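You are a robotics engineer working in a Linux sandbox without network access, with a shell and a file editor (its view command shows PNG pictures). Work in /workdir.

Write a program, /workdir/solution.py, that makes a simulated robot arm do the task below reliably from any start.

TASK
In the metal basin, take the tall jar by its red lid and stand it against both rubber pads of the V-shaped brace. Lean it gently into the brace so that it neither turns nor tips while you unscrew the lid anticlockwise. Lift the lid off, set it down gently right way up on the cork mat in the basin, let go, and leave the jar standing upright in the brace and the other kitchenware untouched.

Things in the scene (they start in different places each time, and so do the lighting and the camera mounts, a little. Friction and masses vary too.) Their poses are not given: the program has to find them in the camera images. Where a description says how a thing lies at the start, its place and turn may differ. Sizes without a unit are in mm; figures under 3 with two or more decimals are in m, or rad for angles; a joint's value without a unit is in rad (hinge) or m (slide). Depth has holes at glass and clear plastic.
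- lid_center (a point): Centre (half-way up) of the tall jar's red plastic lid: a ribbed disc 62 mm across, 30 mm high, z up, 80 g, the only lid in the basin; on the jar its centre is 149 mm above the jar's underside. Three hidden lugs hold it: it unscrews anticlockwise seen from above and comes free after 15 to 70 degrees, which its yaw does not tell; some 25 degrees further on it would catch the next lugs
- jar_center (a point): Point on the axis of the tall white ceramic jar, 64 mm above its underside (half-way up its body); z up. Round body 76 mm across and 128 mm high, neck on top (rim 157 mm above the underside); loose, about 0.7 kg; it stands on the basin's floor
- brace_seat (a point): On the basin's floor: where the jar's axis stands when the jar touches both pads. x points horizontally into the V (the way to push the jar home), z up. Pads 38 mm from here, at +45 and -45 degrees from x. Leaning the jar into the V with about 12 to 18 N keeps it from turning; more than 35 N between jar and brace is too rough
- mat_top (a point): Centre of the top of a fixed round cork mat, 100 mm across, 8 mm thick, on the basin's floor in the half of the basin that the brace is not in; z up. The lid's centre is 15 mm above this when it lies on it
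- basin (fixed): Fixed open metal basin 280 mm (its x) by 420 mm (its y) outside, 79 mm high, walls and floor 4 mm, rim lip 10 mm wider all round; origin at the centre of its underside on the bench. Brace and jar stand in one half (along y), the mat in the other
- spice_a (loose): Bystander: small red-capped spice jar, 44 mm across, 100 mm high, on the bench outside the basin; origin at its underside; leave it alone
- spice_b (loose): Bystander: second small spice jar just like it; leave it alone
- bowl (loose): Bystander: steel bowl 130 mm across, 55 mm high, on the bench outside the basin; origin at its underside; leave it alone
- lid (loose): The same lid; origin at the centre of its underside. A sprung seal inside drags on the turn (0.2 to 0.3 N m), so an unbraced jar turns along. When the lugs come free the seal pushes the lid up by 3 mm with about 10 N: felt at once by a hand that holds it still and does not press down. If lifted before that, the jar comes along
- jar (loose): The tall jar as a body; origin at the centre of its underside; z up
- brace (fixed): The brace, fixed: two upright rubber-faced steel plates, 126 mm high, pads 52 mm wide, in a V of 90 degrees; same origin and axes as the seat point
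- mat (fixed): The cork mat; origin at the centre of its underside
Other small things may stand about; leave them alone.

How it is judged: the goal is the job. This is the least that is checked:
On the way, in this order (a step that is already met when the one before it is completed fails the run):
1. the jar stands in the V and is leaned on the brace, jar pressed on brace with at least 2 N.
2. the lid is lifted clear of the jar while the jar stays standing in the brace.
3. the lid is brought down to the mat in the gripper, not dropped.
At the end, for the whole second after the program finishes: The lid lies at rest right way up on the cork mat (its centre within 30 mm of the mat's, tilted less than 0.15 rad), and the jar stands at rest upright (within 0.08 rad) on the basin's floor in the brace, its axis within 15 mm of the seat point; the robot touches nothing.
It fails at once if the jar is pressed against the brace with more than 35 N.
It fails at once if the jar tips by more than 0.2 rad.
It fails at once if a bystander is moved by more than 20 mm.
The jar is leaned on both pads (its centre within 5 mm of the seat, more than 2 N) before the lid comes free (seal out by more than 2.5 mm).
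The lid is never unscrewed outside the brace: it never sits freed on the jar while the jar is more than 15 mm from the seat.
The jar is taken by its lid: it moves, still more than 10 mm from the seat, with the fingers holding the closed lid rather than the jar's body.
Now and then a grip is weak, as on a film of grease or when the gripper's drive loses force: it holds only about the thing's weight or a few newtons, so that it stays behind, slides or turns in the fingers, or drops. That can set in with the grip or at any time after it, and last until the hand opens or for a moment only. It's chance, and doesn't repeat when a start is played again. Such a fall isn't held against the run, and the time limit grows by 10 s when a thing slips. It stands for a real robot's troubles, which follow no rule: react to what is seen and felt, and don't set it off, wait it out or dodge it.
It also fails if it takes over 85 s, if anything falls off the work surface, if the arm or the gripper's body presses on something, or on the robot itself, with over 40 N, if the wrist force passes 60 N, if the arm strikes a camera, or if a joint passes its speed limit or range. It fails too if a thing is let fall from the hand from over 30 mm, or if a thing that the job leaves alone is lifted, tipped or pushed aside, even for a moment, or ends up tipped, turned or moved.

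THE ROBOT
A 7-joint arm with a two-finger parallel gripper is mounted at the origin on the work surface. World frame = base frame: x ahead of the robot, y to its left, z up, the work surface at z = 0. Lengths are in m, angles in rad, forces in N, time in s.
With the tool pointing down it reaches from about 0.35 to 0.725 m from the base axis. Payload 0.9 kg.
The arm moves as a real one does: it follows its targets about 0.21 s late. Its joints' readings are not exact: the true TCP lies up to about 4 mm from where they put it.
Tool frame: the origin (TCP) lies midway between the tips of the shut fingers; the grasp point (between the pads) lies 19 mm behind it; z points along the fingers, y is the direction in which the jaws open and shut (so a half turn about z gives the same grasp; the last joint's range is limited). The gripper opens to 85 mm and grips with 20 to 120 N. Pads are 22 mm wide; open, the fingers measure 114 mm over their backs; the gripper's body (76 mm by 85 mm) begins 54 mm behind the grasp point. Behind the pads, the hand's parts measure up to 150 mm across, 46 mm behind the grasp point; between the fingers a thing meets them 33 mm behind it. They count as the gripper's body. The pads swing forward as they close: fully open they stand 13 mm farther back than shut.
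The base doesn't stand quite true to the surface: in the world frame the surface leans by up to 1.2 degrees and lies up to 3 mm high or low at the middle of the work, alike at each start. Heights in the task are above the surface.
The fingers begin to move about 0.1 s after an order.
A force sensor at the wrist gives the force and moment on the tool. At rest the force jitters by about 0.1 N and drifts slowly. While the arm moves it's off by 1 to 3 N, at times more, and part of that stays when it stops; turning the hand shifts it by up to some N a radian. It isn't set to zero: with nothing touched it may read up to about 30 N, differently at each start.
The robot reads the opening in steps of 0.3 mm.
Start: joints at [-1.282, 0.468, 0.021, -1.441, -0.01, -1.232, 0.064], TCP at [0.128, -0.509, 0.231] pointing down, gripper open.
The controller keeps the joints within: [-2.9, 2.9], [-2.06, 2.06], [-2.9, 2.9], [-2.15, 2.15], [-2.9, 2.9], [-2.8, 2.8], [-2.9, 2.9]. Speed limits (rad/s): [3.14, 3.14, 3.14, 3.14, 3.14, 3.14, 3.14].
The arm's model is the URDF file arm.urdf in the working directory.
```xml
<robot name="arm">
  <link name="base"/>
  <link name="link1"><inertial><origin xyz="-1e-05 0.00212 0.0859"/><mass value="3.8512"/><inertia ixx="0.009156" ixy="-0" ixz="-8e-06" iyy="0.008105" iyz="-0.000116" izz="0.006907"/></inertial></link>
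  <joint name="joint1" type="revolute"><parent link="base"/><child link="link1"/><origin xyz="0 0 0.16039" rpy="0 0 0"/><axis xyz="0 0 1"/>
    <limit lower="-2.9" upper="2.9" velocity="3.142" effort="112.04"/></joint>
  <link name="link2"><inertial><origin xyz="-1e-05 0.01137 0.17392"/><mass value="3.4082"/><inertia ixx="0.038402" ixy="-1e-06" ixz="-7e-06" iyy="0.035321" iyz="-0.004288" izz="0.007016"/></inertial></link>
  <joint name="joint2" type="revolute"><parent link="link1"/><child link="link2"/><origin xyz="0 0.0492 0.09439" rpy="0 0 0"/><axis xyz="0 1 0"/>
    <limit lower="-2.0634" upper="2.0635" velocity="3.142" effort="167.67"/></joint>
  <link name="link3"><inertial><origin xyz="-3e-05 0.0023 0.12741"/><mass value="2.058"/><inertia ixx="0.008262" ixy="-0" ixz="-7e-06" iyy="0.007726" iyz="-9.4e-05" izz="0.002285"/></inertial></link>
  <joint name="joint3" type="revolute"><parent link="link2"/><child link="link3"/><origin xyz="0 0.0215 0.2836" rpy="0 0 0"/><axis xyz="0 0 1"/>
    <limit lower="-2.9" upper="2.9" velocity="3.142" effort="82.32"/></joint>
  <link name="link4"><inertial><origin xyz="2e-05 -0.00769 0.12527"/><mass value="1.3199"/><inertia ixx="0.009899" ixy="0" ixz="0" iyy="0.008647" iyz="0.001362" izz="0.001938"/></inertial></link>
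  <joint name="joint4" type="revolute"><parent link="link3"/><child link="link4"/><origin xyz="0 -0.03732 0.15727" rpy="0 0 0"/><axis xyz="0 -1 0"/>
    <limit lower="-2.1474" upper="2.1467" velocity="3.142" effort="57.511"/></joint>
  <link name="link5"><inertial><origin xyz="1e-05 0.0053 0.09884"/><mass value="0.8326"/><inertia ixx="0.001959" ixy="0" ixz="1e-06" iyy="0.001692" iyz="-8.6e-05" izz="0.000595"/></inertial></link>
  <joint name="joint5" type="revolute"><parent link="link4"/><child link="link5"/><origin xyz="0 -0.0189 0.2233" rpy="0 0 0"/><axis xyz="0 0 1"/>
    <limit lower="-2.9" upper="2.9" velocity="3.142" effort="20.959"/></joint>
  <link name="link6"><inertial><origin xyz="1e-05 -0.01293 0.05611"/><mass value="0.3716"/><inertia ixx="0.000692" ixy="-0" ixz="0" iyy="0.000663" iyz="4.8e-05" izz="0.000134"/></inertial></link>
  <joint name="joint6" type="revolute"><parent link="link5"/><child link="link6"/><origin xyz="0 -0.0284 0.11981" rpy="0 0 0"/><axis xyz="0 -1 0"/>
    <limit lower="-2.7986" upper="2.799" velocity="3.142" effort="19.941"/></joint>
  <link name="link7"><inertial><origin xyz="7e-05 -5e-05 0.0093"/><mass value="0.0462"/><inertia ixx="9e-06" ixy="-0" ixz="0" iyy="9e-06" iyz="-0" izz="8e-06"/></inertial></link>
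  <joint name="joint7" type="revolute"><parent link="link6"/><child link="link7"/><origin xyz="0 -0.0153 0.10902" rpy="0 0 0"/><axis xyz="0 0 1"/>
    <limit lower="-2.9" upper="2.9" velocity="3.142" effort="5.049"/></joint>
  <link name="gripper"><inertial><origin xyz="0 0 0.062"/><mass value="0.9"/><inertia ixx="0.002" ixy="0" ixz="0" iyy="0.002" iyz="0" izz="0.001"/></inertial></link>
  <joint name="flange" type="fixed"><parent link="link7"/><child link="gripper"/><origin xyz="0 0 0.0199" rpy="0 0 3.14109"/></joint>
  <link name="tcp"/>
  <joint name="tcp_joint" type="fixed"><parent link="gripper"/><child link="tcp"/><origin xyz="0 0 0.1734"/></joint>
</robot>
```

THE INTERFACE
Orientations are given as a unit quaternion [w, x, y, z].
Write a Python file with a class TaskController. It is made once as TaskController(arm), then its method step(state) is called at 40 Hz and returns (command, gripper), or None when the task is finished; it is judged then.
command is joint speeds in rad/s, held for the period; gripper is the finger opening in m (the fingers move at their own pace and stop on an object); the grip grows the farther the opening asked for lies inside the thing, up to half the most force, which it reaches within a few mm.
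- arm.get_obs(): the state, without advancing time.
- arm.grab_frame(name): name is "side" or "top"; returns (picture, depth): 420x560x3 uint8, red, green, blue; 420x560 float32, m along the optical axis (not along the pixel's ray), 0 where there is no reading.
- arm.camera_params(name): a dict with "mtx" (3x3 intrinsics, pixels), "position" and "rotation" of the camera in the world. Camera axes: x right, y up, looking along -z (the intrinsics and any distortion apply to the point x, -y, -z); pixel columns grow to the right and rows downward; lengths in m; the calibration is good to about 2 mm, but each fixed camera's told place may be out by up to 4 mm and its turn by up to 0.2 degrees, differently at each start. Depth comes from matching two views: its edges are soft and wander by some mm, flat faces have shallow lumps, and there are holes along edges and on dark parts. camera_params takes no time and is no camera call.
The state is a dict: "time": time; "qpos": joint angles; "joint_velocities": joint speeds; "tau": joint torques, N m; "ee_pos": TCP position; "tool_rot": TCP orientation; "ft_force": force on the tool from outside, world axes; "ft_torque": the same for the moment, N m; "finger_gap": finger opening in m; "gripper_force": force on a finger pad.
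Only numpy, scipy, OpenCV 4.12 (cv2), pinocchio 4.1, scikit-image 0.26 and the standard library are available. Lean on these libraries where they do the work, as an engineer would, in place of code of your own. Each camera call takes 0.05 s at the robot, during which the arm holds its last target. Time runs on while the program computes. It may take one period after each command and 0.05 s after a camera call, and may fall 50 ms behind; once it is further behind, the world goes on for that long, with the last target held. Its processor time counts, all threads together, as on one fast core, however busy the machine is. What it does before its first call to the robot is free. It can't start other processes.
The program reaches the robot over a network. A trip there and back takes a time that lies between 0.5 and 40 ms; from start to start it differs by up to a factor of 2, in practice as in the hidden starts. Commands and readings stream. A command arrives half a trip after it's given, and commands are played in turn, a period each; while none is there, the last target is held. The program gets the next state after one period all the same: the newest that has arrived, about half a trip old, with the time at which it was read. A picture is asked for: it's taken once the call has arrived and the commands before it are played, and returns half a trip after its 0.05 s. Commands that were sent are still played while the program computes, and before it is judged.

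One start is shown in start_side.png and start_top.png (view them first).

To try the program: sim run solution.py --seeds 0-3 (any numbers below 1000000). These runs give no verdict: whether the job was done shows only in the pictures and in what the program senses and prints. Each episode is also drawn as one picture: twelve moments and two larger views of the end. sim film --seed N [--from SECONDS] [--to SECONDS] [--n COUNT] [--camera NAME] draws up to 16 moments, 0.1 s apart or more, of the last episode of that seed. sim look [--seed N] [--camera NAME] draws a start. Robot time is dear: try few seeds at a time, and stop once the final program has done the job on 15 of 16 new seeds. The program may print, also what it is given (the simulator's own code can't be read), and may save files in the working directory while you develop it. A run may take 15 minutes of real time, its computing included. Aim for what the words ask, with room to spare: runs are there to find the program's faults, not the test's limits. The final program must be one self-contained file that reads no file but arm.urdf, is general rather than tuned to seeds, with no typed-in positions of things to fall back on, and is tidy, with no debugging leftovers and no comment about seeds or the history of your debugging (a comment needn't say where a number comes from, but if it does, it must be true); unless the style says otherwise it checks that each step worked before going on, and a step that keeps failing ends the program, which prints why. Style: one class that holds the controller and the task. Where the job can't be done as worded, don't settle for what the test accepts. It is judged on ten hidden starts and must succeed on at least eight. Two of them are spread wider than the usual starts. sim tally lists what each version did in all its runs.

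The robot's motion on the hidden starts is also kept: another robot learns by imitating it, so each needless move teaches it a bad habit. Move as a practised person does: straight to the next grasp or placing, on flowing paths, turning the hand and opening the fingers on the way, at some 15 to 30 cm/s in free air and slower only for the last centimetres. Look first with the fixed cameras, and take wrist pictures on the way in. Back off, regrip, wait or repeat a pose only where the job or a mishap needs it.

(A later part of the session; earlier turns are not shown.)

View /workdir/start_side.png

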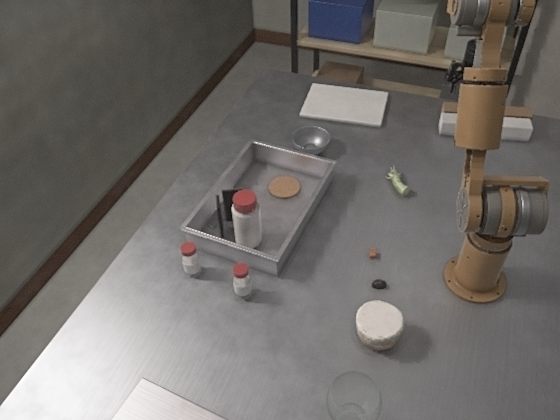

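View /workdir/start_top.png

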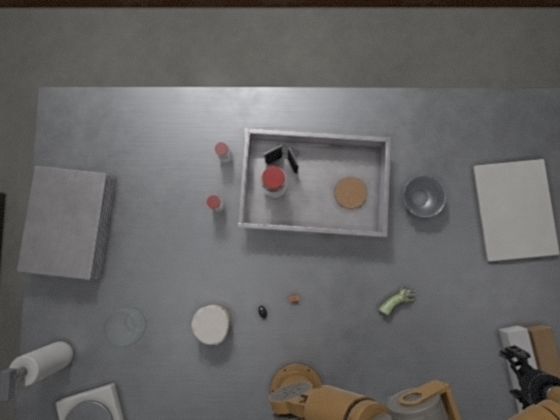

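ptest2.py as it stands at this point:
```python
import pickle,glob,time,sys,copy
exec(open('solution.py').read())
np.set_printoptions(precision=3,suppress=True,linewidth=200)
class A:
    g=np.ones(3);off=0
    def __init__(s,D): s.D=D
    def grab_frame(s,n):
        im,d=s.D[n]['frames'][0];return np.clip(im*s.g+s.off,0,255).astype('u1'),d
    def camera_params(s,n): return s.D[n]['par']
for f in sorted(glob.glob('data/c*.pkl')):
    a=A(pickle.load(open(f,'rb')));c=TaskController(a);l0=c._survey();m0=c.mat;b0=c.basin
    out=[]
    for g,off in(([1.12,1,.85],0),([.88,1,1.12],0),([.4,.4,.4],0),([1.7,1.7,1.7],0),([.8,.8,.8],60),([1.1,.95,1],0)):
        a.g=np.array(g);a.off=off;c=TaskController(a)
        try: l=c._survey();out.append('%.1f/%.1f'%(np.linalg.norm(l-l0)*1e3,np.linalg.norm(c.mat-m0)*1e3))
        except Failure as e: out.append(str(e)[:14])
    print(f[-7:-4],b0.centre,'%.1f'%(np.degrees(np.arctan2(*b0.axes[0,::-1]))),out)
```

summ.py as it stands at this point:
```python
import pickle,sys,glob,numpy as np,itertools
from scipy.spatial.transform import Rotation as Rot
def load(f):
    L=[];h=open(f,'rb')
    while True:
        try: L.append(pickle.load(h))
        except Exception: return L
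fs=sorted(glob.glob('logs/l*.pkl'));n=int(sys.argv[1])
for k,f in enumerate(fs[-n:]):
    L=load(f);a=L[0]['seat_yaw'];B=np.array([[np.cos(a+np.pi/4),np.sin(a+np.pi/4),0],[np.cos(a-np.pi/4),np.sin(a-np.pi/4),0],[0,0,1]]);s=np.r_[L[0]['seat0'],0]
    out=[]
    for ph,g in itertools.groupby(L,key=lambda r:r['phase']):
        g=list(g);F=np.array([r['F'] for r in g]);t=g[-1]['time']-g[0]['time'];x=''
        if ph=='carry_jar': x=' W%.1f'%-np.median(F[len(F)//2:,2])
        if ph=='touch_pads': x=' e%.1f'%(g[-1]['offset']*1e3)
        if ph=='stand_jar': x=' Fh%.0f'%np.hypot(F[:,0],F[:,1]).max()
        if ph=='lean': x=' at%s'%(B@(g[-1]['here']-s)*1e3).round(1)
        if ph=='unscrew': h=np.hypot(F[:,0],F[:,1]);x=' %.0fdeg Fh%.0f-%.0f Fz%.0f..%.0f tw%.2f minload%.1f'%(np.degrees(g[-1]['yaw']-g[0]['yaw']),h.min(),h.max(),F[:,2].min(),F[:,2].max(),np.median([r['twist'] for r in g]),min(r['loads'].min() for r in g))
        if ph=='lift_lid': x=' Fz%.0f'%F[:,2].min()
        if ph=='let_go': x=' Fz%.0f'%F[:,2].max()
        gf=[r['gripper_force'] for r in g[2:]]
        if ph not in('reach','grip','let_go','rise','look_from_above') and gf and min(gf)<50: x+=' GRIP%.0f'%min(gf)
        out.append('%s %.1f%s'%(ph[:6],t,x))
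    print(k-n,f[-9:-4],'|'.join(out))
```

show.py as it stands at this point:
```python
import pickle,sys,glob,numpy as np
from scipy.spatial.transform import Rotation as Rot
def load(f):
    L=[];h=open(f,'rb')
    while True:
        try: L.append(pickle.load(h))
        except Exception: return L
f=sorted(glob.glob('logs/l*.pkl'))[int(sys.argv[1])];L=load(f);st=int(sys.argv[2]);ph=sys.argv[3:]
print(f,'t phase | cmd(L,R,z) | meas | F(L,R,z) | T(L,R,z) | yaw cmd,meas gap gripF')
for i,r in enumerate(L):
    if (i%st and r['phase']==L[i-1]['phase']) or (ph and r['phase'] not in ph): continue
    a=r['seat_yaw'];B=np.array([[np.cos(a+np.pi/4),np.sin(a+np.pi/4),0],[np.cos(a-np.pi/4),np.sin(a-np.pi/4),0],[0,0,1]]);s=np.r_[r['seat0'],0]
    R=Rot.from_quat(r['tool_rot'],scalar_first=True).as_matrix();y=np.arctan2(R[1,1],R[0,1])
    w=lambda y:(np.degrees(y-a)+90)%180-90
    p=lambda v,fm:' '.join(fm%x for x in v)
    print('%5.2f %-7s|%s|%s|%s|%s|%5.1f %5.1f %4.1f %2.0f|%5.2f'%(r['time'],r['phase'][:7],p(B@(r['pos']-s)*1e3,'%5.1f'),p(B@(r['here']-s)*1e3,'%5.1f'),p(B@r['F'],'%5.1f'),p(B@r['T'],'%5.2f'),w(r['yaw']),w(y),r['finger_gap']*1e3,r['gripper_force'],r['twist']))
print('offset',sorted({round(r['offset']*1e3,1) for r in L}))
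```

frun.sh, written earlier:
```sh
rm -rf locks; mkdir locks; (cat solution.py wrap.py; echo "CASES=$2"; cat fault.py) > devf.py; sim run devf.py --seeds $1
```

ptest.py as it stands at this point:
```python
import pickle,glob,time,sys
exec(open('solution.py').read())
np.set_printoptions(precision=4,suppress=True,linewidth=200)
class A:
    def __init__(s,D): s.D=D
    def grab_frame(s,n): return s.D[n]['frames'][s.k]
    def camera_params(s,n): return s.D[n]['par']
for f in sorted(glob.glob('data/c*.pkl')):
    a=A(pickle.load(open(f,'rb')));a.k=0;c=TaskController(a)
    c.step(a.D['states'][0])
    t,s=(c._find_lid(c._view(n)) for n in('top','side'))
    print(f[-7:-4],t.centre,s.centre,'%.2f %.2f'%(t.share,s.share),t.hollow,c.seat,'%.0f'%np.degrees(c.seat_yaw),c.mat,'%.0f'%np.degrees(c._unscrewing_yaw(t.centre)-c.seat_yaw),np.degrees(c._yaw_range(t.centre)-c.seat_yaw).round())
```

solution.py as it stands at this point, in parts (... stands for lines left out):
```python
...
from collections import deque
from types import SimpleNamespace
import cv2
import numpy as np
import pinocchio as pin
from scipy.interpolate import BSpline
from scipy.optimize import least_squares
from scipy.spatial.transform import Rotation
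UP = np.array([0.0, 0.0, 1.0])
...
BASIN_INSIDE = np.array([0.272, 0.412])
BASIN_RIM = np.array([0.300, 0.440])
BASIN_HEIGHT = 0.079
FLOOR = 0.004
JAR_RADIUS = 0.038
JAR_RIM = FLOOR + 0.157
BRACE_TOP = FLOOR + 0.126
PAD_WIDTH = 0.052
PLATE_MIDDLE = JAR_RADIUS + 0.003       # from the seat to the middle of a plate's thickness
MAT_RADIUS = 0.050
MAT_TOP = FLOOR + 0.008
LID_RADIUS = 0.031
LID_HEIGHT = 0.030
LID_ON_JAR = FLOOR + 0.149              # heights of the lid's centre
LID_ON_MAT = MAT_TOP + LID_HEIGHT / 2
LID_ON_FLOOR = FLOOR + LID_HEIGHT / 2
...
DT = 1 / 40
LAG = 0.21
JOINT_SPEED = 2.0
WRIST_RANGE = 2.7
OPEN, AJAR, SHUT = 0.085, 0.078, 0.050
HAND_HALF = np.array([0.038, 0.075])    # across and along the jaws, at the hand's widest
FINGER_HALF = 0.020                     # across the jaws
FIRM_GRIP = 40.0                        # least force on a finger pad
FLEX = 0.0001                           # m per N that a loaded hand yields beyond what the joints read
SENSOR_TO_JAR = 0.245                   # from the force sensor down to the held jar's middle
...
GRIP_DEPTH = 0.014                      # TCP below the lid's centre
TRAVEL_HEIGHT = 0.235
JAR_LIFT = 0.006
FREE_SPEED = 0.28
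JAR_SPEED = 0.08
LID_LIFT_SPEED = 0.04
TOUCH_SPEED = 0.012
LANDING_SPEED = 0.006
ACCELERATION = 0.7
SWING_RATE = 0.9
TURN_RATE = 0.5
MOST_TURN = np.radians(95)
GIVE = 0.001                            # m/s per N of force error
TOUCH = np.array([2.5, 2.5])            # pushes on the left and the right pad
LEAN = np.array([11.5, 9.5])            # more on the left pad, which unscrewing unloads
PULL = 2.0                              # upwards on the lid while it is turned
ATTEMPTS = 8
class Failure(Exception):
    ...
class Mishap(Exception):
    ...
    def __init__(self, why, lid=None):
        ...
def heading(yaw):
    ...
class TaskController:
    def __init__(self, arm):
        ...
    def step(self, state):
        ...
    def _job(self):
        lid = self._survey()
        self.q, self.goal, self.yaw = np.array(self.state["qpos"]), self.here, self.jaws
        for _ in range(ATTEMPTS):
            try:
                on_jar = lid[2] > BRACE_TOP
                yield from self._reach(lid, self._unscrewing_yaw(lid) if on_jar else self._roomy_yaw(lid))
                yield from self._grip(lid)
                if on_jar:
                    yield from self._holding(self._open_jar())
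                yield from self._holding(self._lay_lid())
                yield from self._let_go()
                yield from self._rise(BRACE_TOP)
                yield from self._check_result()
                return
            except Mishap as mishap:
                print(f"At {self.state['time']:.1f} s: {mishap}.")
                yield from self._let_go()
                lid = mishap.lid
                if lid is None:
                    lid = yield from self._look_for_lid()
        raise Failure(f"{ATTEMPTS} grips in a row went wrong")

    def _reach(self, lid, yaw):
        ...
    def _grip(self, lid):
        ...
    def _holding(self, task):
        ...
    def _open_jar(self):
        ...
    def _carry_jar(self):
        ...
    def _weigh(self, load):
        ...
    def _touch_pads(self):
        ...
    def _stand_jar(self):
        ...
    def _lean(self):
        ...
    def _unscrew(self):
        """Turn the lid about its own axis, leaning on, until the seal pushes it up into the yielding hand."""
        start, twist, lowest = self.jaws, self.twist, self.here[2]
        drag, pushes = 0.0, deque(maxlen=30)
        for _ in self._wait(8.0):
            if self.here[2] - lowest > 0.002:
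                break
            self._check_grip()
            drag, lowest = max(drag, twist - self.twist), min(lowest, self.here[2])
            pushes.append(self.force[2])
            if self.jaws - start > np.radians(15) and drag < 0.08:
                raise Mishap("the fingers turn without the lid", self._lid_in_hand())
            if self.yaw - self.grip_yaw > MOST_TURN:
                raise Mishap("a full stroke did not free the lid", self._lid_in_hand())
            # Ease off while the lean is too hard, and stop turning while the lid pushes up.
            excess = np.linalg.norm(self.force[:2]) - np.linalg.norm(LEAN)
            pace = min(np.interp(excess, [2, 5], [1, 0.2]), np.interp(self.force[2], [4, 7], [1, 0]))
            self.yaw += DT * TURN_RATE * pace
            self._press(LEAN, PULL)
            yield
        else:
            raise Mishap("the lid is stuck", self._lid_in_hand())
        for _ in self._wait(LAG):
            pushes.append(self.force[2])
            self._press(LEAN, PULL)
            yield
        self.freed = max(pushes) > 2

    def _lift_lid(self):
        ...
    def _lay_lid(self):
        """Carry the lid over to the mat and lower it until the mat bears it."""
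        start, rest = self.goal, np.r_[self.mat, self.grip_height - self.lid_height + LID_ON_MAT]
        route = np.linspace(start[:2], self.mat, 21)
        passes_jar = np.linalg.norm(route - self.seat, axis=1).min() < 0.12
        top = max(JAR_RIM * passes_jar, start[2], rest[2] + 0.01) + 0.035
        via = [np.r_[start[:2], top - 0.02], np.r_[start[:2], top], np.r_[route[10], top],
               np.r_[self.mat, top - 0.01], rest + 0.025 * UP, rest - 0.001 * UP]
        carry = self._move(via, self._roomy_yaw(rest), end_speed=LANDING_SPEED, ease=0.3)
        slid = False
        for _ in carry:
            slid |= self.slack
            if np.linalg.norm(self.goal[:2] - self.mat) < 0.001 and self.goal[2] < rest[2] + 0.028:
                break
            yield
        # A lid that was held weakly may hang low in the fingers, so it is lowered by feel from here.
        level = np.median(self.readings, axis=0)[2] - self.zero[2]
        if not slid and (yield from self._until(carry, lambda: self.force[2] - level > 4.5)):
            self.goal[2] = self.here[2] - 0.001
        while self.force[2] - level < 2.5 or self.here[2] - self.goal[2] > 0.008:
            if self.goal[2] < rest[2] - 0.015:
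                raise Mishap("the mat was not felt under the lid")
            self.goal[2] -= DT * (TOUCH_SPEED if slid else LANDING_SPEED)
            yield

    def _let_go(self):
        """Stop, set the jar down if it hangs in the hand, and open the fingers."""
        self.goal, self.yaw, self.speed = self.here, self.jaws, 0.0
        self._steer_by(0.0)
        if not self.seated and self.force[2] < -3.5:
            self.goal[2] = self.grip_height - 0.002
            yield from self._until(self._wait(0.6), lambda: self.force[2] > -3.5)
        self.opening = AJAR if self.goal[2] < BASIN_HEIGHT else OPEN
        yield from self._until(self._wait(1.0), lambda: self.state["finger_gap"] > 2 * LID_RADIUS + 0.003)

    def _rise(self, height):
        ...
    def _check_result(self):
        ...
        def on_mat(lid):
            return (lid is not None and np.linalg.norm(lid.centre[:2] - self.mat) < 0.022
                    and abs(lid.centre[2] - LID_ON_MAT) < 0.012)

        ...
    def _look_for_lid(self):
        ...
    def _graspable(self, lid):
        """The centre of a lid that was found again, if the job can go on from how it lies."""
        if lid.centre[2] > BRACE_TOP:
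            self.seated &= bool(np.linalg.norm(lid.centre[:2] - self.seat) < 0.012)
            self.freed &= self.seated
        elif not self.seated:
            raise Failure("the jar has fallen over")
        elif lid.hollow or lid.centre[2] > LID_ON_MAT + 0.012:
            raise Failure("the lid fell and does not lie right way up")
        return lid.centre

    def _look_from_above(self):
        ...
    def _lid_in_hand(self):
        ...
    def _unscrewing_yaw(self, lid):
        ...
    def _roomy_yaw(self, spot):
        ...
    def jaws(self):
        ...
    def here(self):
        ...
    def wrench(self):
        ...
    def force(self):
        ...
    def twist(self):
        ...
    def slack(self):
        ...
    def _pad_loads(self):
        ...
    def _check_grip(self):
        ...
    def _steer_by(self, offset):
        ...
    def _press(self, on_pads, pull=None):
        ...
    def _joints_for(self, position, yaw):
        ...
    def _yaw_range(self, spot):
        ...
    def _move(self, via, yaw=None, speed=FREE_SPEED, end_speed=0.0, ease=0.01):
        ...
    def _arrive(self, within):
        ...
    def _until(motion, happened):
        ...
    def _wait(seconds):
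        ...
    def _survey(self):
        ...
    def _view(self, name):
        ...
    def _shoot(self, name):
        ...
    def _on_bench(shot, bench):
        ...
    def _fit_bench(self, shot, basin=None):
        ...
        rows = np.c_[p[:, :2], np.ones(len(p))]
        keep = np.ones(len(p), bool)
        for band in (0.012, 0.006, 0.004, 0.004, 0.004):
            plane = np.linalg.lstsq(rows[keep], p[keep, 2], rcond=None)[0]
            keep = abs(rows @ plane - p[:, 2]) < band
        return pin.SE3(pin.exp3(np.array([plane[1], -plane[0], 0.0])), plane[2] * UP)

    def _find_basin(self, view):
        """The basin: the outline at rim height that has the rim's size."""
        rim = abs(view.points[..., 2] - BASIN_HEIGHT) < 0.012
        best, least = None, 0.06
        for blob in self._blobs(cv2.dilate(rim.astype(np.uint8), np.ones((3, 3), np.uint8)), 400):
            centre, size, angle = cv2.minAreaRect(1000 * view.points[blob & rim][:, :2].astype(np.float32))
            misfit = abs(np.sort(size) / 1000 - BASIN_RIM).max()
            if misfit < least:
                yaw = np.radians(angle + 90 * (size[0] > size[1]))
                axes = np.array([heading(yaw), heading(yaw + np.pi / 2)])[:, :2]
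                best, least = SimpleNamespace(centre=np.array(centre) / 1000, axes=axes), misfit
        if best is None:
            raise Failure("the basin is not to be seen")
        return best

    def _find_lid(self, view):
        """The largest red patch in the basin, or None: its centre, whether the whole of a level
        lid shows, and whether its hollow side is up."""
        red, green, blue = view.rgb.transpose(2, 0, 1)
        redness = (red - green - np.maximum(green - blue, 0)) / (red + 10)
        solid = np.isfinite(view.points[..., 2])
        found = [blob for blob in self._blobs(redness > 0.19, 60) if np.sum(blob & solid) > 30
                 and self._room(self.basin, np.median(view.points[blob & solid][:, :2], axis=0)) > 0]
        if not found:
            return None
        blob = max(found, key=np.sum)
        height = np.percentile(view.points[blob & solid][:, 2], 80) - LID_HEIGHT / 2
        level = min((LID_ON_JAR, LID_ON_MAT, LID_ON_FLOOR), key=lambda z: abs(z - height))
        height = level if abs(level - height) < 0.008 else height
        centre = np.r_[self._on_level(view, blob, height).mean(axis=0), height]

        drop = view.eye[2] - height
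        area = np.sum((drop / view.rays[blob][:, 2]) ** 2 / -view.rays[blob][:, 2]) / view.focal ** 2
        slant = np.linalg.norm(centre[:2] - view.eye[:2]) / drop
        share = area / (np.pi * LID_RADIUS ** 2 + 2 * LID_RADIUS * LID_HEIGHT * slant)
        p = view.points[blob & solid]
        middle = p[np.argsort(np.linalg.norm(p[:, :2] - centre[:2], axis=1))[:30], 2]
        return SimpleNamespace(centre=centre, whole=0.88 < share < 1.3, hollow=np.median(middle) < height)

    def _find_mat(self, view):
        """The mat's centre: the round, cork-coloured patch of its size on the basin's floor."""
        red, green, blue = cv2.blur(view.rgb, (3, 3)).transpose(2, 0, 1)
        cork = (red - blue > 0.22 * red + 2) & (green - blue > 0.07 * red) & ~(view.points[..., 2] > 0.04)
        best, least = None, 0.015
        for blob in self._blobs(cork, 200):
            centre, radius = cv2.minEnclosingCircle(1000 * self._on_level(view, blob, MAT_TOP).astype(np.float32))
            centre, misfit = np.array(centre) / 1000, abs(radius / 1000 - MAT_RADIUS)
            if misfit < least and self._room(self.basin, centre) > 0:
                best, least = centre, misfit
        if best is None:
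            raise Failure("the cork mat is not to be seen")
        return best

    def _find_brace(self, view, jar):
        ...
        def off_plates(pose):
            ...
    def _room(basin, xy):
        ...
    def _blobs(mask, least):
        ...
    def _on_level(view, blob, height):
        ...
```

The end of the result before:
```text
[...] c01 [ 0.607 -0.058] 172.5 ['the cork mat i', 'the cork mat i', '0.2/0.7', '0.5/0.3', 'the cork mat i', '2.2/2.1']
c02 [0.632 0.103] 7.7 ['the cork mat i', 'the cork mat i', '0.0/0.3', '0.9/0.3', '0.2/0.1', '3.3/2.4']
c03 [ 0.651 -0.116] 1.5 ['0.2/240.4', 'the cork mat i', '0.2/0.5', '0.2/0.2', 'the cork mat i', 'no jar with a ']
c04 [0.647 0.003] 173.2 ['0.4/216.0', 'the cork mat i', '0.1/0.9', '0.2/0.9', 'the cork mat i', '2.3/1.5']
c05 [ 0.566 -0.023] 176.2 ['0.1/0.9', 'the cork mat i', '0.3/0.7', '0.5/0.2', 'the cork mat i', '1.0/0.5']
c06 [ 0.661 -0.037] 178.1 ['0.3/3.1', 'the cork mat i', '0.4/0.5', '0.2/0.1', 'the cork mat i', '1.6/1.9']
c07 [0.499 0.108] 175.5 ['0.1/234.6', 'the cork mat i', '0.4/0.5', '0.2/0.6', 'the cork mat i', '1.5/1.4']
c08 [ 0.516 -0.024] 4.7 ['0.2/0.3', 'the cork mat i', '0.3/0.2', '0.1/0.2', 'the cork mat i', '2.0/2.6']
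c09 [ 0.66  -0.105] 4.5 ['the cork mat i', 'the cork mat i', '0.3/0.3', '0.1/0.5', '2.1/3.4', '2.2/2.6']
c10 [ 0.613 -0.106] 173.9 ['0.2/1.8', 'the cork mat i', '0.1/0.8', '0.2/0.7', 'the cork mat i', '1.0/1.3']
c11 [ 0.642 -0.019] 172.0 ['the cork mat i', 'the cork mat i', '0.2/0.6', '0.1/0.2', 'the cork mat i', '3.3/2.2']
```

```bash
cd /workdir; python - <<'E'
s=open('solution.py').read()
def between(a,b,new):
    global s
    i=s.index(a);j=s.index(b,i);s=s[:i]+new+s[j:]
def rep(a,b):
    global s
    assert s.count(a)==1,(a,s.count(a));s=s.replace(a,b)
between("    def _find_basin(self","    def _find_lid",'''    def _find_basin(self, view):
        """The basin: a rectangle fitted to the outline at rim height that comes nearest to the rim's size."""
        rim = abs(view.points[..., 2] - BASIN_HEIGHT) < 0.012
        outlines = []
        for blob in self._blobs(cv2.dilate(rim.astype(np.uint8), np.ones((3, 3), np.uint8)), 400):
            p = view.points[blob & rim][:, :2]
            centre, size, angle = cv2.minAreaRect(1000 * p.astype(np.float32))
            guess = np.r_[np.array(centre) / 1000, np.radians(angle + 90 * (size[0] > size[1]))]
            outlines.append((abs(np.sort(size) / 1000 - BASIN_RIM).max(), guess, p))
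        misfit, guess, p = min(outlines, key=lambda outline: outline[0], default=(np.inf, None, None))
        if misfit > 0.12:
            raise Failure("the basin is not to be seen")

        def basin_at(pose):
            return SimpleNamespace(centre=pose[:2], axes=np.array([heading(pose[2]), heading(pose[2] + np.pi / 2)])[:, :2])

        rim_middle = (BASIN_RIM - BASIN_INSIDE)[0] / 4
        return basin_at(least_squares(lambda pose: self._room(basin_at(pose), p) + rim_middle, guess,
                                      loss="cauchy", f_scale=0.007).x)

    def _colours(self, view):
        """Red, green and blue, scaled so that the basin's steel floor comes out grey."""
        p, rgb = view.points[::3, ::3], view.rgb[::3, ::3]
        floor = np.median(rgb[(self._room(self.basin, p[..., :2]) > 0) & (p[..., 2] < BASIN_HEIGHT)], axis=0) + 1
        return (view.rgb * floor.mean() / floor).transpose(2, 0, 1)

''')
rep("red, green, blue = view.rgb.transpose(2, 0, 1)","red, green, blue = self._colours(view)")
rep('''        red, green, blue = cv2.blur(view.rgb, (3, 3)).transpose(2, 0, 1)
        cork = (red - blue > 0.22 * red + 2) & (green - blue > 0.07 * red) & ~(view.points[..., 2] > 0.04)
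''','''        red, _, blue = self._colours(view)
        cork = (cv2.blur((red - blue) / (red + 10), (3, 3)) > 0.16) & ~(view.points[..., 2] > 0.04)
''')
rep('''                on_jar = lid[2] > BRACE_TOP
                yield from self._reach(lid, self._unscrewing_yaw(lid) if on_jar else self._roomy_yaw(lid))
''','''                on_jar = lid[2] > BRACE_TOP
                if not on_jar:
                    yaw = self._roomy_yaw(lid)
                else:
                    yaw = self.yaw if self.freed else self._unscrewing_yaw(lid)
                yield from self._reach(lid, yaw)
''')
rep("if self.yaw - self.grip_yaw > MOST_TURN:","if self.yaw - self.grip_yaw > MOST_TURN or self.q[6] < -WRIST_RANGE - 0.05:")
open('solution.py','w').write(s)
E
python ptest2.py; sed -i 's/,t.share,s.share/,t.whole,s.whole/; s/(t.share,s.share)/(t.whole,s.whole)/' ptest.py; python ptest.py
```

```text
c00 [ 0.625 -0.031] 171.6 ['0.0/0.1', '0.1/0.0', '0.1/0.3', '0.2/0.3', '2.4/2.6', '0.1/0.1']
c01 [ 0.604 -0.056] 172.4 ['0.1/0.4', '0.1/0.1', '0.4/0.3', '0.6/0.3', '2.4/2.2', '0.1/0.1']
c02 [0.629 0.102] 7.9 ['0.1/0.1', '0.0/0.1', '0.1/0.4', '0.9/0.1', '0.3/0.3', '0.1/0.0']
c03 [ 0.647 -0.113] 1.6 ['0.1/0.3', '0.0/0.1', '0.1/0.3', '0.1/0.3', '0.5/1.0', '0.0/0.2']
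c04 [0.645 0.004] 173.0 ['0.0/0.8', '0.1/0.5', '0.3/0.7', '0.1/0.8', '2.1/2.2', '0.1/1.0']
c05 [ 0.565 -0.023] 176.1 ['0.1/0.1', '0.0/0.0', '0.2/0.3', '0.5/0.3', '0.8/0.7', '0.1/0.1']
c06 [ 0.659 -0.036] 177.9 ['0.1/0.6', '0.1/0.6', '0.5/0.6', '0.2/0.6', '2.5/2.2', '0.1/0.5']
c07 [0.497 0.108] 175.4 ['0.1/0.3', '0.0/0.1', '0.3/0.2', '0.1/0.2', '1.3/0.8', '0.1/0.0']
c08 [ 0.514 -0.023] 4.7 ['0.1/0.1', '0.1/0.0', '0.3/0.4', '0.1/0.3', '2.5/2.8', '0.2/0.0']
c09 [ 0.657 -0.103] 4.6 ['0.0/0.0', '0.2/0.1', '0.2/0.2', '0.2/0.2', '2.3/3.2', '0.1/0.0']
c10 [ 0.611 -0.103] 173.9 ['0.0/0.7', '0.2/0.3', '0.3/0.8', '0.2/0.6', '2.0/1.3', '0.1/0.1']
c11 [ 0.639 -0.018] 172.0 ['0.0/0.2', '0.1/0.3', '0.2/0.6', '0.1/0.3', '3.0/2.4', '0.1/0.1']
c00 [ 0.5662 -0.1531  0.153 ] [ 0.5663 -0.1532  0.153 ] 1.00 1.00 False [ 0.6154 -0.1307] 2 [0.687  0.0796] -210 [-259.   51.]
c01 [0.6064 0.0742 0.153 ] [0.6063 0.0743 0.153 ] 1.00 1.00 False [0.6563 0.0377] -21 [ 0.6058 -0.1644] -210 [-214.   96.]
c02 [ 0.5835 -0.008   0.153 ] [ 0.5835 -0.008   0.153 ] 1.00 1.00 False [ 0.6483 -0.0145] 4 [0.644  0.2087] -210 [-246.   63.]
c03 [0.6118 0.0074 0.153 ] [0.612  0.0074 0.153 ] 1.00 1.00 False [ 0.6683 -0.0123] -13 [ 0.6595 -0.2307] -210 [-228.   82.]
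c04 [ 0.5727 -0.0685  0.153 ] [ 0.5727 -0.0685  0.153 ] 1.00 1.00 False [ 0.6236 -0.0997] -30 [0.6954 0.1107] -210 [-219.   91.]
c05 [0.5473 0.1214 0.153 ] [0.5473 0.1214 0.153 ] 1.00 1.00 False [0.5926 0.0763] -25 [ 0.5401 -0.1201] -204 [-204.  105.]
c06 [ 0.5937 -0.1227  0.153 ] [ 0.5937 -0.1227  0.153 ] 1.00 1.00 False [ 0.663  -0.1535] -9 [0.7121 0.0719] -210 [-244.   65.]
c07 [0.47   0.2097 0.153 ] [0.4701 0.2094 0.153 ] 1.00 1.00 False [0.537 0.22 ] 11 [ 0.5001 -0.0035] -210 [-229.   81.]
c08 [0.4831 0.0728 0.153 ] [0.483  0.0728 0.153 ] 1.00 1.00 False [0.5535 0.0816] -1 [ 0.5077 -0.1338] -210 [-231.   78.]
c09 [ 0.5752 -0.2367  0.153 ] [ 0.5751 -0.2366  0.153 ] 1.00 1.00 False [ 0.6483 -0.2132] 24 [0.6885 0.0176] -210 [-288.   22.]
c10 [ 0.5405 -0.2039  0.153 ] [ 0.5405 -0.2038  0.153 ] 1.00 1.00 False [ 0.5992 -0.2012] 10 [ 0.6557 -0.014 ] -210 [-273.   37.]
c11 [0.6293 0.112  0.153 ] [0.6293 0.112  0.153 ] 1.00 1.00 False [0.6816 0.0944] -23 [ 0.6417 -0.1256] -208 [-208.  101.]
```

```bash
cd /workdir; cat >> fault.py <<'E'
    def _unscrew(self):
        if self.case[0]=='false' and not getattr(self,'once',0):
            self.once=1
            for _,_ in zip(range(8),_Log._unscrew(self)): yield
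            self.freed=True
        else:
            yield from _Log._unscrew(self)
E
bash frun.sh 17-20 "[('lay_lid',0.2,0.066,10),('lay_lid',0.62,0.066,10),('lay_lid',1.6,0.066,10),('false',0,0,0)]"; python summ.py 4
```

```text
seed 17: ran (24.12 s, 0.12 s of it while the program computed)
  peaks (forces smoothed over 0.04 s; joint_speed as a share of its limit): {'wrist_N': 26.33, 'joint_speed': 0.36}
  printed:
    /workdir/logs/l1799214277581.pkl
    case ('lay_lid', 0.62, 0.066, 10)
    At 12.3 s: the lid slipped out of the fingers.
    Done: the lid lies on the mat and the jar stands in the brace.
seed 18: ran (19.79 s, 0.12 s of it while the program computed)
  peaks (forces smoothed over 0.04 s; joint_speed as a share of its limit): {'wrist_N': 19.0, 'joint_speed': 0.33}
  printed:
    /workdir/logs/l1799214277541.pkl
    case ('lay_lid', 0.2, 0.066, 10)
    At 10.6 s: the lid slipped out of the fingers.
    Done: the lid lies on the mat and the jar stands in the brace.
seed 19: ran (17.71 s, 0.12 s of it while the program computed)
  peaks (forces smoothed over 0.04 s; joint_speed as a share of its limit): {'wrist_N': 19.99, 'joint_speed': 0.34}
  printed:
    /workdir/logs/l1799214277664.pkl
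    case ('false', 0, 0, 0)
    At 8.9 s: the jar comes along, so the lid needs more turning.
    Done: the lid lies on the mat and the jar stands in the brace.
seed 20: ran (23.78 s, 0.12 s of it while the program computed)
  peaks (forces smoothed over 0.04 s; joint_speed as a share of its limit): {'wrist_N': 20.15, 'joint_speed': 0.26}
  printed:
    /workdir/logs/l1799214277545.pkl
    case ('lay_lid', 1.6, 0.066, 10)
    At 13.2 s: the lid slipped out of the fingers.
    Done: the lid lies on the mat and the jar stands in the brace.
seed 17 drawn, picture: /workdir/pics/film_36_17.png
seed 18 drawn, picture: /workdir/pics/film_36_18.png
seed 19 drawn, picture: /workdir/pics/film_36_19.png
seed 20 drawn, picture: /workdir/pics/film_36_20.png
4 run
-4 77541 reach 3.6|grip 0.3|carry_ 0.9 W9.6|touch_ 1.0 e2.1|stand_ 0.6 Fh9|lean 1.0 at[  0.7   6.  140.8]|unscre 1.9 39deg Fh13-17 Fz-2..9 tw-0.05 minload1.7|lift_l 0.5 Fz-4|lay_li 0.6 GRIP0|let_go 0.2 Fz1|rise 0.6|reach 1.3|grip 0.3|lift_l 0.6 Fz-1|lay_li 3.5|let_go 0.2 Fz3|rise 0.9
-3 77545 reach 3.4|grip 0.3|carry_ 1.2 W8.0|touch_ 1.0 e-1.8|stand_ 0.6 Fh9|lean 1.1 at[  2.    5.7 141.3]|unscre 2.9 69deg Fh12-18 Fz-4..12 tw-0.04 minload1.9|lift_l 0.5 Fz-4|lay_li 2.0 GRIP0|let_go 0.2 Fz10|rise 1.2|look_f 1.7|reach 2.8|grip 0.3|lay_li 1.8|let_go 0.1 Fz6|rise 0.9
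-2 77581 reach 3.9|grip 0.3|carry_ 1.2 W9.1|touch_ 1.0 e-1.2|stand_ 0.7 Fh10|lean 0.9 at[  5.7   5.7 141.1]|unscre 2.7 64deg Fh12-19 Fz-3..11 tw0.01 minload-4.2|lift_l 0.5 Fz-4|lay_li 1.0 GRIP0|let_go 0.2 Fz1|rise 0.5|look_f 1.8|reach 2.8|grip 0.3|lay_li 3.5|let_go 0.1 Fz6|rise 0.9
-1 77664 reach 4.5|grip 0.3|carry_ 1.1 W7.0|touch_ 1.0 e3.9|stand_ 0.4 Fh9|lean 0.8 at[8.000e-01 1.000e-01 1.408e+02]|unscre 0.2 5deg Fh14-15 Fz0..1 tw-0.05 minload7.9|lift_l 0.5 Fz-9|stand_ 0.6 Fh1|lean 1.1 at[  1.2  -0.3 140.9]|unscre 1.3 20deg Fh13-18 Fz-1..10 tw-0.11 minload4.4|lift_l 0.4 Fz-3|lay_li 2.8|let_go 0.2 Fz5|rise 0.9
```

```bash
cd /workdir; sim film --seed 17 --from 11.6 --to 21 --n 16;  python show.py -3 2 lay_lid let_go | sed -n '28,52p'; python show.py -2 4 reach grip lay_lid | tail -n 62 | head -40
```

View /workdir/pics/film_36_17.png

```text
picture: /workdir/pics/part_3_17.png
12.52 lay_lid|193.6 -57.5 130.7|164.3 -47.7 185.0|  0.1  -1.0  -2.5|-0.01 -0.02  0.28| 39.8  39.9 60.3 67| 0.28
12.57 lay_lid|194.3 -57.7 116.8|173.3 -49.4 178.1|  0.9  -1.3  -0.8|-0.02  0.00  0.29| 39.8  39.9 60.3 67| 0.29
12.62 lay_lid|194.3 -57.7 102.8|180.8 -50.6 169.2|  0.8  -0.7  -0.2|-0.04  0.02  0.28| 39.8  39.9 60.3 67| 0.29
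12.67 lay_lid|194.3 -57.7  89.3|186.3 -52.1 158.3| -0.5  -0.5  -1.1|-0.03  0.00  0.28| 39.8  39.9 60.3 67| 0.28
12.72 lay_lid|194.3 -57.7  77.5|190.2 -53.4 146.2| -1.4  -0.3  -3.9|-0.02 -0.03  0.28| 39.8  39.9 60.3 67| 0.28
12.77 lay_lid|194.3 -57.7  67.4|192.9 -54.4 133.5| -0.0   0.2  -2.0|-0.02 -0.03  0.28| 39.8  39.9 60.3 67| 0.28
12.82 lay_lid|194.3 -57.7  58.9|194.7 -55.0 120.5| -1.1   0.5  -3.1|-0.03 -0.03  0.29| 39.8  39.8 60.3 67| 0.29
12.87 lay_lid|194.3 -57.7  51.7|195.6 -55.4 107.8| -0.7  -1.4  -2.4|-0.03 -0.04  0.28| 39.8  39.8 60.3 67| 0.29
12.92 lay_lid|194.3 -57.7  45.6|196.2 -55.7  95.9| -0.3  -0.3  -1.1|-0.03 -0.05  0.28| 39.8  39.8 60.3 67| 0.28
12.97 lay_lid|194.3 -57.7  38.1|196.5 -55.9  84.9| -1.1  -0.4   0.6|-0.02 -0.05  0.29| 39.8  39.8 62.9  0| 0.28
13.02 lay_lid|194.3 -57.7  34.0|196.7 -56.0  75.3|  0.4   0.1  -0.5|-0.03 -0.05  0.29| 39.8  39.8 65.9  0| 0.28
13.07 lay_lid|194.3 -57.7  30.6|196.9 -56.0  66.8|  0.6  -0.5   0.9|-0.03 -0.06  0.28| 39.8  39.8 65.9  0| 0.29
13.12 lay_lid|194.3 -57.7  27.7|197.0 -55.9  59.0|  0.1  -2.9  -0.6|-0.02 -0.05  0.27| 39.8  39.8 65.9  0| 0.28
13.17 lay_lid|194.3 -57.7  25.3|196.9 -55.9  52.0|  0.9  -1.4  -1.4|-0.04 -0.04  0.28| 39.8  39.8 65.9  0| 0.28
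13.22 lay_lid|194.3 -57.7  23.2|196.6 -56.1  45.7| -1.3  -0.6  -1.0|-0.04 -0.05  0.29| 39.8  39.8 63.6  0| 0.29
13.24 let_go |196.3 -54.4  42.9|196.3 -54.4  42.9| -0.2  -0.5   1.1|-0.03 -0.06  0.28| 39.8  39.8 60.3  0| 0.29
13.27 let_go |196.3 -54.4  42.9|196.1 -54.6  40.3| -0.2  -0.2   1.0|-0.03 -0.07  0.28| 39.8  39.8 56.7  0| 0.28
13.32 let_go |196.3 -54.4  42.9|195.7 -54.9  35.7|  0.2  -0.7  -1.3|-0.04 -0.04  0.28| 39.8  39.8 50.5  0| 0.28
13.37 let_go |196.3 -54.4  42.9|195.3 -54.9  34.5| -0.8  -2.2   9.6| 0.27 -0.42  0.24| 39.8  39.8 50.2  5| 0.28
13.42 let_go |196.3 -54.4  42.9|195.3 -55.3  34.6| -0.5  -0.4   0.7|-0.03 -0.06  0.28| 39.8  39.8 56.1  0| 0.27
13.47 let_go |196.3 -54.4  42.9|194.9 -56.0  35.2| -0.5  -0.5   0.2|-0.02 -0.05  0.28| 39.8  39.8 63.2  0| 0.28
19.52 lay_lid|186.9 -72.7  13.5|187.6 -71.6  14.5|  1.0  -0.5  15.7| 0.15  0.11 -0.00| 68.8  68.8 60.3 66|-0.01
19.57 lay_lid|186.9 -72.7  15.0|187.5 -71.6  14.5|  1.3  -3.1  17.9| 0.54  0.33 -0.00| 68.8  68.8 60.3 66|-0.00
19.62 lay_lid|186.9 -72.7  18.4|187.5 -71.6  14.5|  1.2  -3.2  18.1| 0.53  0.31 -0.00| 68.8  68.8 60.3 66|-0.01
19.68 lay_lid|186.9 -72.7  23.6|187.5 -71.6  14.5|  1.2  -3.2  18.1| 0.55  0.32 -0.02| 68.8  68.8 60.3 66|-0.01
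15.71 reach  |-251.0  95.8 235.0|-316.4 117.2 234.7| -0.8  -0.9   0.0|-0.00  0.09  0.21| -1.7  -1.8 85.1  0| 0.22
15.81 reach  |-224.3  87.7 235.0|-290.4 109.3 234.7|  0.7   1.1   0.1|-0.00  0.08  0.20| -1.7  -1.8 85.1  0| 0.21
15.91 reach  |-197.5  79.6 235.0|-264.3 100.2 234.8|  1.1  -2.3  -0.9| 0.03  0.07  0.21| -1.7  -1.8 85.1  0| 0.21
16.01 reach  |-170.7  71.5 234.8|-237.5  92.4 235.6|  0.8   1.2   0.3|-0.00  0.09  0.21| -1.7  -1.8 85.1  0| 0.21
16.11 reach  |-144.1  63.4 232.1|-210.8  84.2 235.8| -0.6  -0.3  -0.9| 0.02  0.09  0.21| -1.7  -1.8 85.1  0| 0.21
16.21 reach  |-122.4  56.8 224.6|-184.0  76.1 235.4|  0.2   0.3  -0.9| 0.01  0.09  0.21| -1.7  -1.8 85.1  0| 0.21
16.31 reach  |-110.6  53.3 212.6|-157.8  68.1 233.0| -1.5  -2.0  -2.0|-0.00  0.12  0.21| -1.7  -1.8 85.1  0| 0.20
16.41 reach  |-108.2  52.6 196.1|-136.1  60.2 227.1|  1.1  -0.6   1.5| 0.03  0.12  0.20| -1.7  -1.7 85.1  0| 0.21
16.51 reach  |-108.2  52.6 172.8|-120.3  56.0 217.5| -0.5  -0.6  -0.4| 0.03  0.15  0.22| -1.7  -1.7 85.1  0| 0.22
16.61 reach  |-108.2  52.6 145.0|-111.5  55.3 203.8|  0.9  -0.3   0.4| 0.01  0.12  0.20| -1.7  -1.7 85.1  0| 0.21
16.71 reach  |-108.2  52.6 117.0|-108.1  54.4 183.5|  0.3  -1.7   1.7| 0.02  0.10  0.21| -1.7  -1.8 85.1  0| 0.20
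16.81 reach  |-108.2  52.6  89.0|-106.7  54.2 158.9|  0.7  -1.9   1.7| 0.00  0.09  0.20| -1.7  -1.8 85.1  0| 0.20
16.91 reach  |-108.2  52.6  61.1|-106.1  54.2 132.3|  0.9  -0.5   1.1| 0.02  0.09  0.21| -1.7  -1.8 85.1  0| 0.20
17.01 reach  |-108.2  52.6  35.7|-105.9  54.3 104.8| -1.9  -0.3   1.1| 0.01  0.09  0.21| -1.7  -1.9 85.1  0| 0.20
17.11 reach  |-108.2  52.6  17.2|-105.8  54.3  77.3|  1.0  -0.2   0.4| 0.01  0.07  0.19| -1.7  -1.9 85.1  0| 0.20
17.21 reach  |-108.2  52.6   5.8|-106.0  54.0  51.9|  1.1  -2.8  -1.7| 0.01  0.09  0.20| -1.7  -1.9 85.1  0| 0.20
17.31 reach  |-108.2  52.6   0.4|-106.4  53.7  31.3| -0.5  -0.5   0.2| 0.01  0.08  0.20| -1.7  -1.9 85.1  0| 0.20
17.41 reach  |-108.2  52.6  -2.3|-106.7  53.4  16.6|  0.4  -0.7  -0.4|-0.00  0.09  0.21| -1.7  -1.9 85.1  0| 0.20
17.51 reach  |-108.2  52.6  -3.6|-107.0  53.3   7.5|  0.6  -1.1   0.1| 0.02  0.07  0.20| -1.7  -1.8 85.1  0| 0.20
17.61 reach  |-108.2  52.6  -3.6|-107.1  53.3   2.2| -0.9  -1.4   0.8|-0.01  0.09  0.21| -1.7  -1.8 85.1  0| 0.20
17.71 reach  |-108.2  52.6  -3.6|-107.3  53.1  -0.6| -0.1  -1.6   0.9|-0.00  0.09  0.19| -1.7  -1.8 85.1  0| 0.19
17.73 grip   |-108.2  52.6  -3.6|-107.3  53.1  -1.0|  0.4  -0.9   0.3| 0.00  0.07  0.20| -1.7  -1.8 85.1  0| 0.19
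17.81 grip   |-108.2  52.6  -3.6|-107.3  53.1  -1.8|  0.3  -0.2   0.5| 0.01  0.08  0.20| -1.7  -1.7 85.1  0| 0.20
17.91 grip   |-108.2  52.6  -3.6|-107.4  53.1  -2.4| -0.4  -0.3   0.1|-0.01  0.01  0.00| -1.7  -1.7 79.5  0| 0.00
18.01 grip   |-108.2  52.6  -3.6|-107.5  53.0  -2.7| -0.3   0.0   0.0|-0.01  0.01  0.00| -1.7  -1.7 65.9  0|-0.00
18.06 lay_lid|-108.2  52.6  -3.0|-107.3  53.3  -2.4| -0.7  -3.4  38.4| 0.83 -0.11 -0.03| -1.7  -1.7 61.0 67|-0.01
18.11 lay_lid|-108.2  52.6  -1.6|-107.3  53.3  -2.4| -1.9  -2.9  27.1| 0.59 -0.23 -0.06| -1.7  -1.7 61.0 65|-0.05
18.21 lay_lid|-108.2  52.6   6.9|-107.3  53.3  -2.4| -1.9  -2.6  25.0| 0.51 -0.21 -0.07| -1.7  -1.7 61.0 65|-0.07
18.31 lay_lid|-108.2  52.6  22.4|-107.5  52.9  -2.1| -0.2  -0.0  -1.6| 0.03  0.02 -0.00| -1.7  -1.7 61.0 65|-0.03
18.41 lay_lid|-108.2  52.6  40.1|-109.5  51.0   2.6| -0.3  -1.1  -1.6|-0.01  0.03  0.01| -1.7  -1.7 61.0 65| 0.00
18.51 lay_lid|-108.4  52.7  51.1|-110.1  50.8  15.4| -0.5  -0.7  -0.3| 0.02 -0.02 -0.01| -1.7  -1.6 61.0 65| 0.00
18.61 lay_lid|-113.3  58.4  57.2|-108.9  52.2  31.0| -0.2   0.7  -0.5|-0.03  0.00 -0.01| -1.7  -1.6 61.0 65| 0.00
18.71 lay_lid|-124.1  71.0  59.2|-108.2  52.8  43.5| -0.8  -1.1   1.4| 0.04  0.04 -0.00| -1.7  -1.5 61.0 65|-0.00
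18.81 lay_lid|-139.5  88.8  58.3|-111.2  57.2  52.0| -0.8  -1.6  -0.0| 0.03  0.05  0.00| -1.7  -1.4 61.0 65| 0.01
18.91 lay_lid|-155.8 107.7  55.1|-119.8  67.6  56.3| -0.3  -0.2  -1.3| 0.04  0.02 -0.01| -1.7  -1.4 61.0 65|-0.01
19.01 lay_lid|-167.5 121.2  51.2|-132.2  83.3  59.4| -0.4  -0.7   0.5| 0.00  0.01 -0.00| -1.7  -1.5 61.0 65| 0.00
19.11 lay_lid|-174.4 129.2  47.1|-146.1 100.0  58.7| -0.3   0.9  -2.4|-0.03 -0.00  0.00| -1.7  -1.6 61.0 65| 0.00
19.21 lay_lid|-175.7 130.7  39.6|-158.6 114.1  55.7|  0.0   0.5  -0.5|-0.04 -0.05 -0.01| -1.7  -1.7 61.0 65|-0.00
19.31 lay_lid|-175.7 130.7  31.7|-167.7 123.2  51.3| -1.2  -0.4   0.2|-0.06 -0.04 -0.00| -1.7  -1.8 61.0 65| 0.00
19.41 lay_lid|-175.7 130.7  26.0|-172.3 127.5  44.2| -1.5  -0.2  -0.5|-0.04 -0.02 -0.00| -1.7  -1.8 61.0 65|-0.00
```

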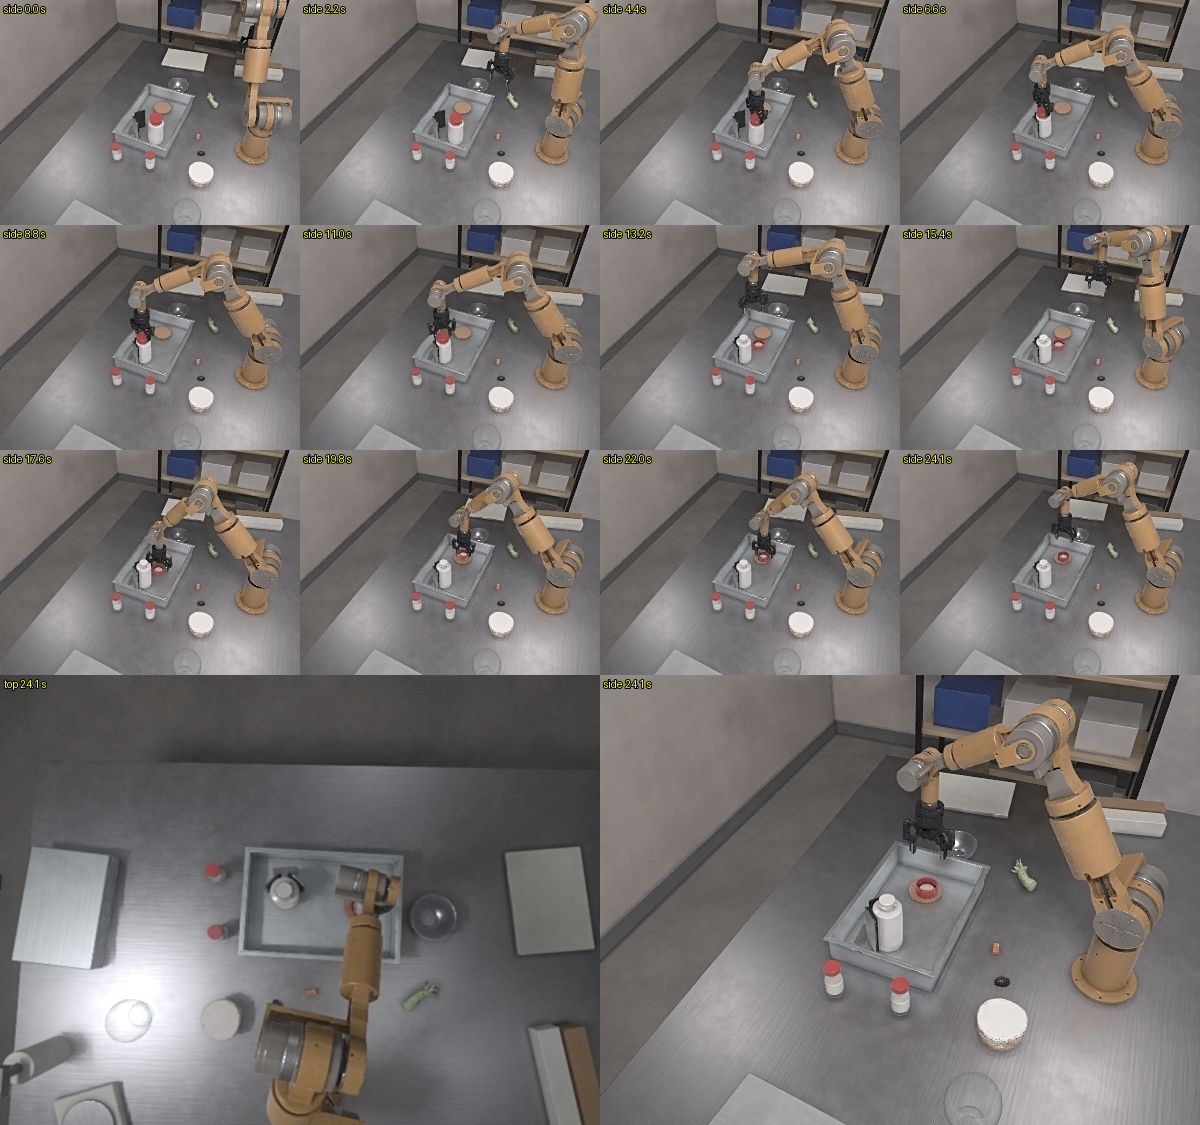

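```bash
cd /workdir; python - <<'E'
s=open('solution.py').read()
def between(a,b,new):
    global s
    i=s.index(a);j=s.index(b,i);s=s[:i]+new+s[j:]
def rep(a,b):
    global s
    assert s.count(a)==1,(a,s.count(a));s=s.replace(a,b)
between("        blob = max(found, key=np.sum)","    def _find_mat",'''        blob = max(found, key=np.sum)
        height = max(np.percentile(view.points[blob & solid][:, 2], 80) - LID_HEIGHT / 2, LID_ON_FLOOR)
        level = min((LID_ON_JAR, LID_ON_MAT, LID_ON_FLOOR), key=lambda z: abs(z - height))
        height = level if abs(level - height) < 0.008 else height
        centre = np.r_[self._on_level(view, blob, height).mean(axis=0), height]

        drop, falls = view.eye[2] - height, -view.rays[blob][:, 2]
        area = np.sum(drop ** 2 / falls ** 3) / view.focal ** 2
        slant = np.linalg.norm(centre[:2] - view.eye[:2]) / drop
        share = area / (np.pi * LID_RADIUS ** 2 + 2 * LID_RADIUS * LID_HEIGHT * slant)
        hull = cv2.fillConvexPoly(np.zeros(blob.shape, np.uint8), cv2.convexHull(cv2.findNonZero(blob.astype(np.uint8))), 1)
        inner = cv2.erode(hull, np.ones((7, 7), np.uint8)) > 0
        return SimpleNamespace(centre=centre, whole=0.88 < share < 1.3,
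                               upturned=np.sum(inner & ~blob) > 0.12 * np.sum(inner))

''')
rep("lid shows, and whether its hollow side is up.","lid shows, and whether the pale seal inside it shows.")
rep("lid.hollow or","lid.upturned or")
rep("return (lid is not None and np.linalg","return (lid is not None and not lid.upturned and np.linalg")
between("        carry = self._move(via, self._roomy_yaw(rest)","    def _let_go",'''        level, slid = None, False
        for _ in self._move(via, self._roomy_yaw(rest), end_speed=LANDING_SPEED, ease=0.3):
            # A lid that was held weakly may hang low in the fingers, so its last stretch goes by feel.
            slid |= self.slack
            if np.linalg.norm(self.goal[:2] - self.mat) < 0.002 and self.goal[2] < rest[2] + 0.028:
                if level is None:
                    level = np.median(self.readings, axis=0)[2] - self.zero[2]
                if slid or self.force[2] - level > 4.5:
                    self.goal[2] = min(self.here[2] - 0.001, rest[2] + 0.028)
                    break
            yield
        # The sensor is the noisier the faster the arm is still moving.
        while self.force[2] - level < (2.5 if self.here[2] - self.goal[2] < 0.008 else 5.0):
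            if self.goal[2] < rest[2] - 0.015:
                raise Mishap("the mat was not felt under the lid")
            self.goal[2] -= DT * (TOUCH_SPEED if slid else LANDING_SPEED)
            yield

''')
open('solution.py','w').write(s)
s=open('wrap.py').read()
s+='''    def _find_lid(self, view):
        import pickle,time
        lid=_Base._find_lid(self, view)
        if hasattr(self,'seat') and (lid is None or lid.upturned or not lid.whole):
            print('   odd lid', lid); pickle.dump((view,self.basin),open('/workdir/data/v%d.pkl'%(time.time()*1000),'wb'))
        return lid
'''
open('wrap.py','w').write(s)
E
sed -i 's/t.hollow/t.upturned,s.upturned/' ptest.py; python ptest.py | cut -c50-80 | sort | uniq | head -12
bash frun.sh 17-17 "[('lay_lid',0.62,0.066,10)]"; bash frun.sh 21-21 "[('lay_lid',1.0,0.0622,999)]"; python summ.py 2
```

```text
 1.00 1.00 False False [ 0.6683
 1.00 1.00 False False [0.537 0
 1.00 1.00 False False [0.5535 
 1.00 1.00 False False [0.5926 
 1.00 1.00 False False [0.6563 
 1.00 1.00 False False [0.6816 
.153 ] 1.00 1.00 False False [ 
seed 17: ran (16.21 s, 0.08 s of it while the program computed)
  peaks (forces smoothed over 0.04 s; joint_speed as a share of its limit): {'wrist_N': 20.36, 'joint_speed': 0.36}
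  printed:
    /workdir/logs/l1799214370743.pkl
    case ('lay_lid', 0.62, 0.066, 10)
    At 12.2 s: the lid slipped out of the fingers.
       odd lid namespace(centre=array([ 0.53155337, -0.01053681,  0.019     ]), whole=np.False_, upturned=np.False_)
       odd lid namespace(centre=array([ 0.55790277, -0.01923916,  0.019     ]), whole=np.False_, upturned=np.True_)
    Stopped: the lid fell and does not lie right way up.
seed 17 drawn, picture: /workdir/pics/film_37_17.png
1 run
seed 21: ran (17.48 s, 0.1 s of it while the program computed)
  peaks (forces smoothed over 0.04 s; joint_speed as a share of its limit): {'wrist_N': 21.81, 'joint_speed': 0.37}
  printed:
    /workdir/logs/l1799214394599.pkl
    case ('lay_lid', 1.0, 0.0622, 999)
    Done: the lid lies on the mat and the jar stands in the brace.
seed 21 drawn, picture: /workdir/pics/film_38_21.png
1 run
-2 70743 reach 3.9|grip 0.3|carry_ 1.2 W9.2|touch_ 0.9 e-1.8|stand_ 0.7 Fh10|lean 0.9 at[  6.3   5.6 141.1]|unscre 2.7 64deg Fh12-19 Fz-4..12 tw0.00 minload-3.8|lift_l 0.5 Fz-3|lay_li 1.0 GRIP0|let_go 0.2 Fz1|rise 0.5|look_f 1.8
-1 94599 reach 4.2|grip 0.3|carry_ 1.0 W7.2|touch_ 0.7 e-0.8|stand_ 0.6 Fh9|lean 0.9 at[  3.4  -0.9 140.9]|unscre 2.3 57deg Fh13-20 Fz-3..9 tw-0.20 minload3.7|lift_l 0.5 Fz-3|lay_li 4.4 GRIP11|let_go 0.1 Fz9|rise 0.9
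```

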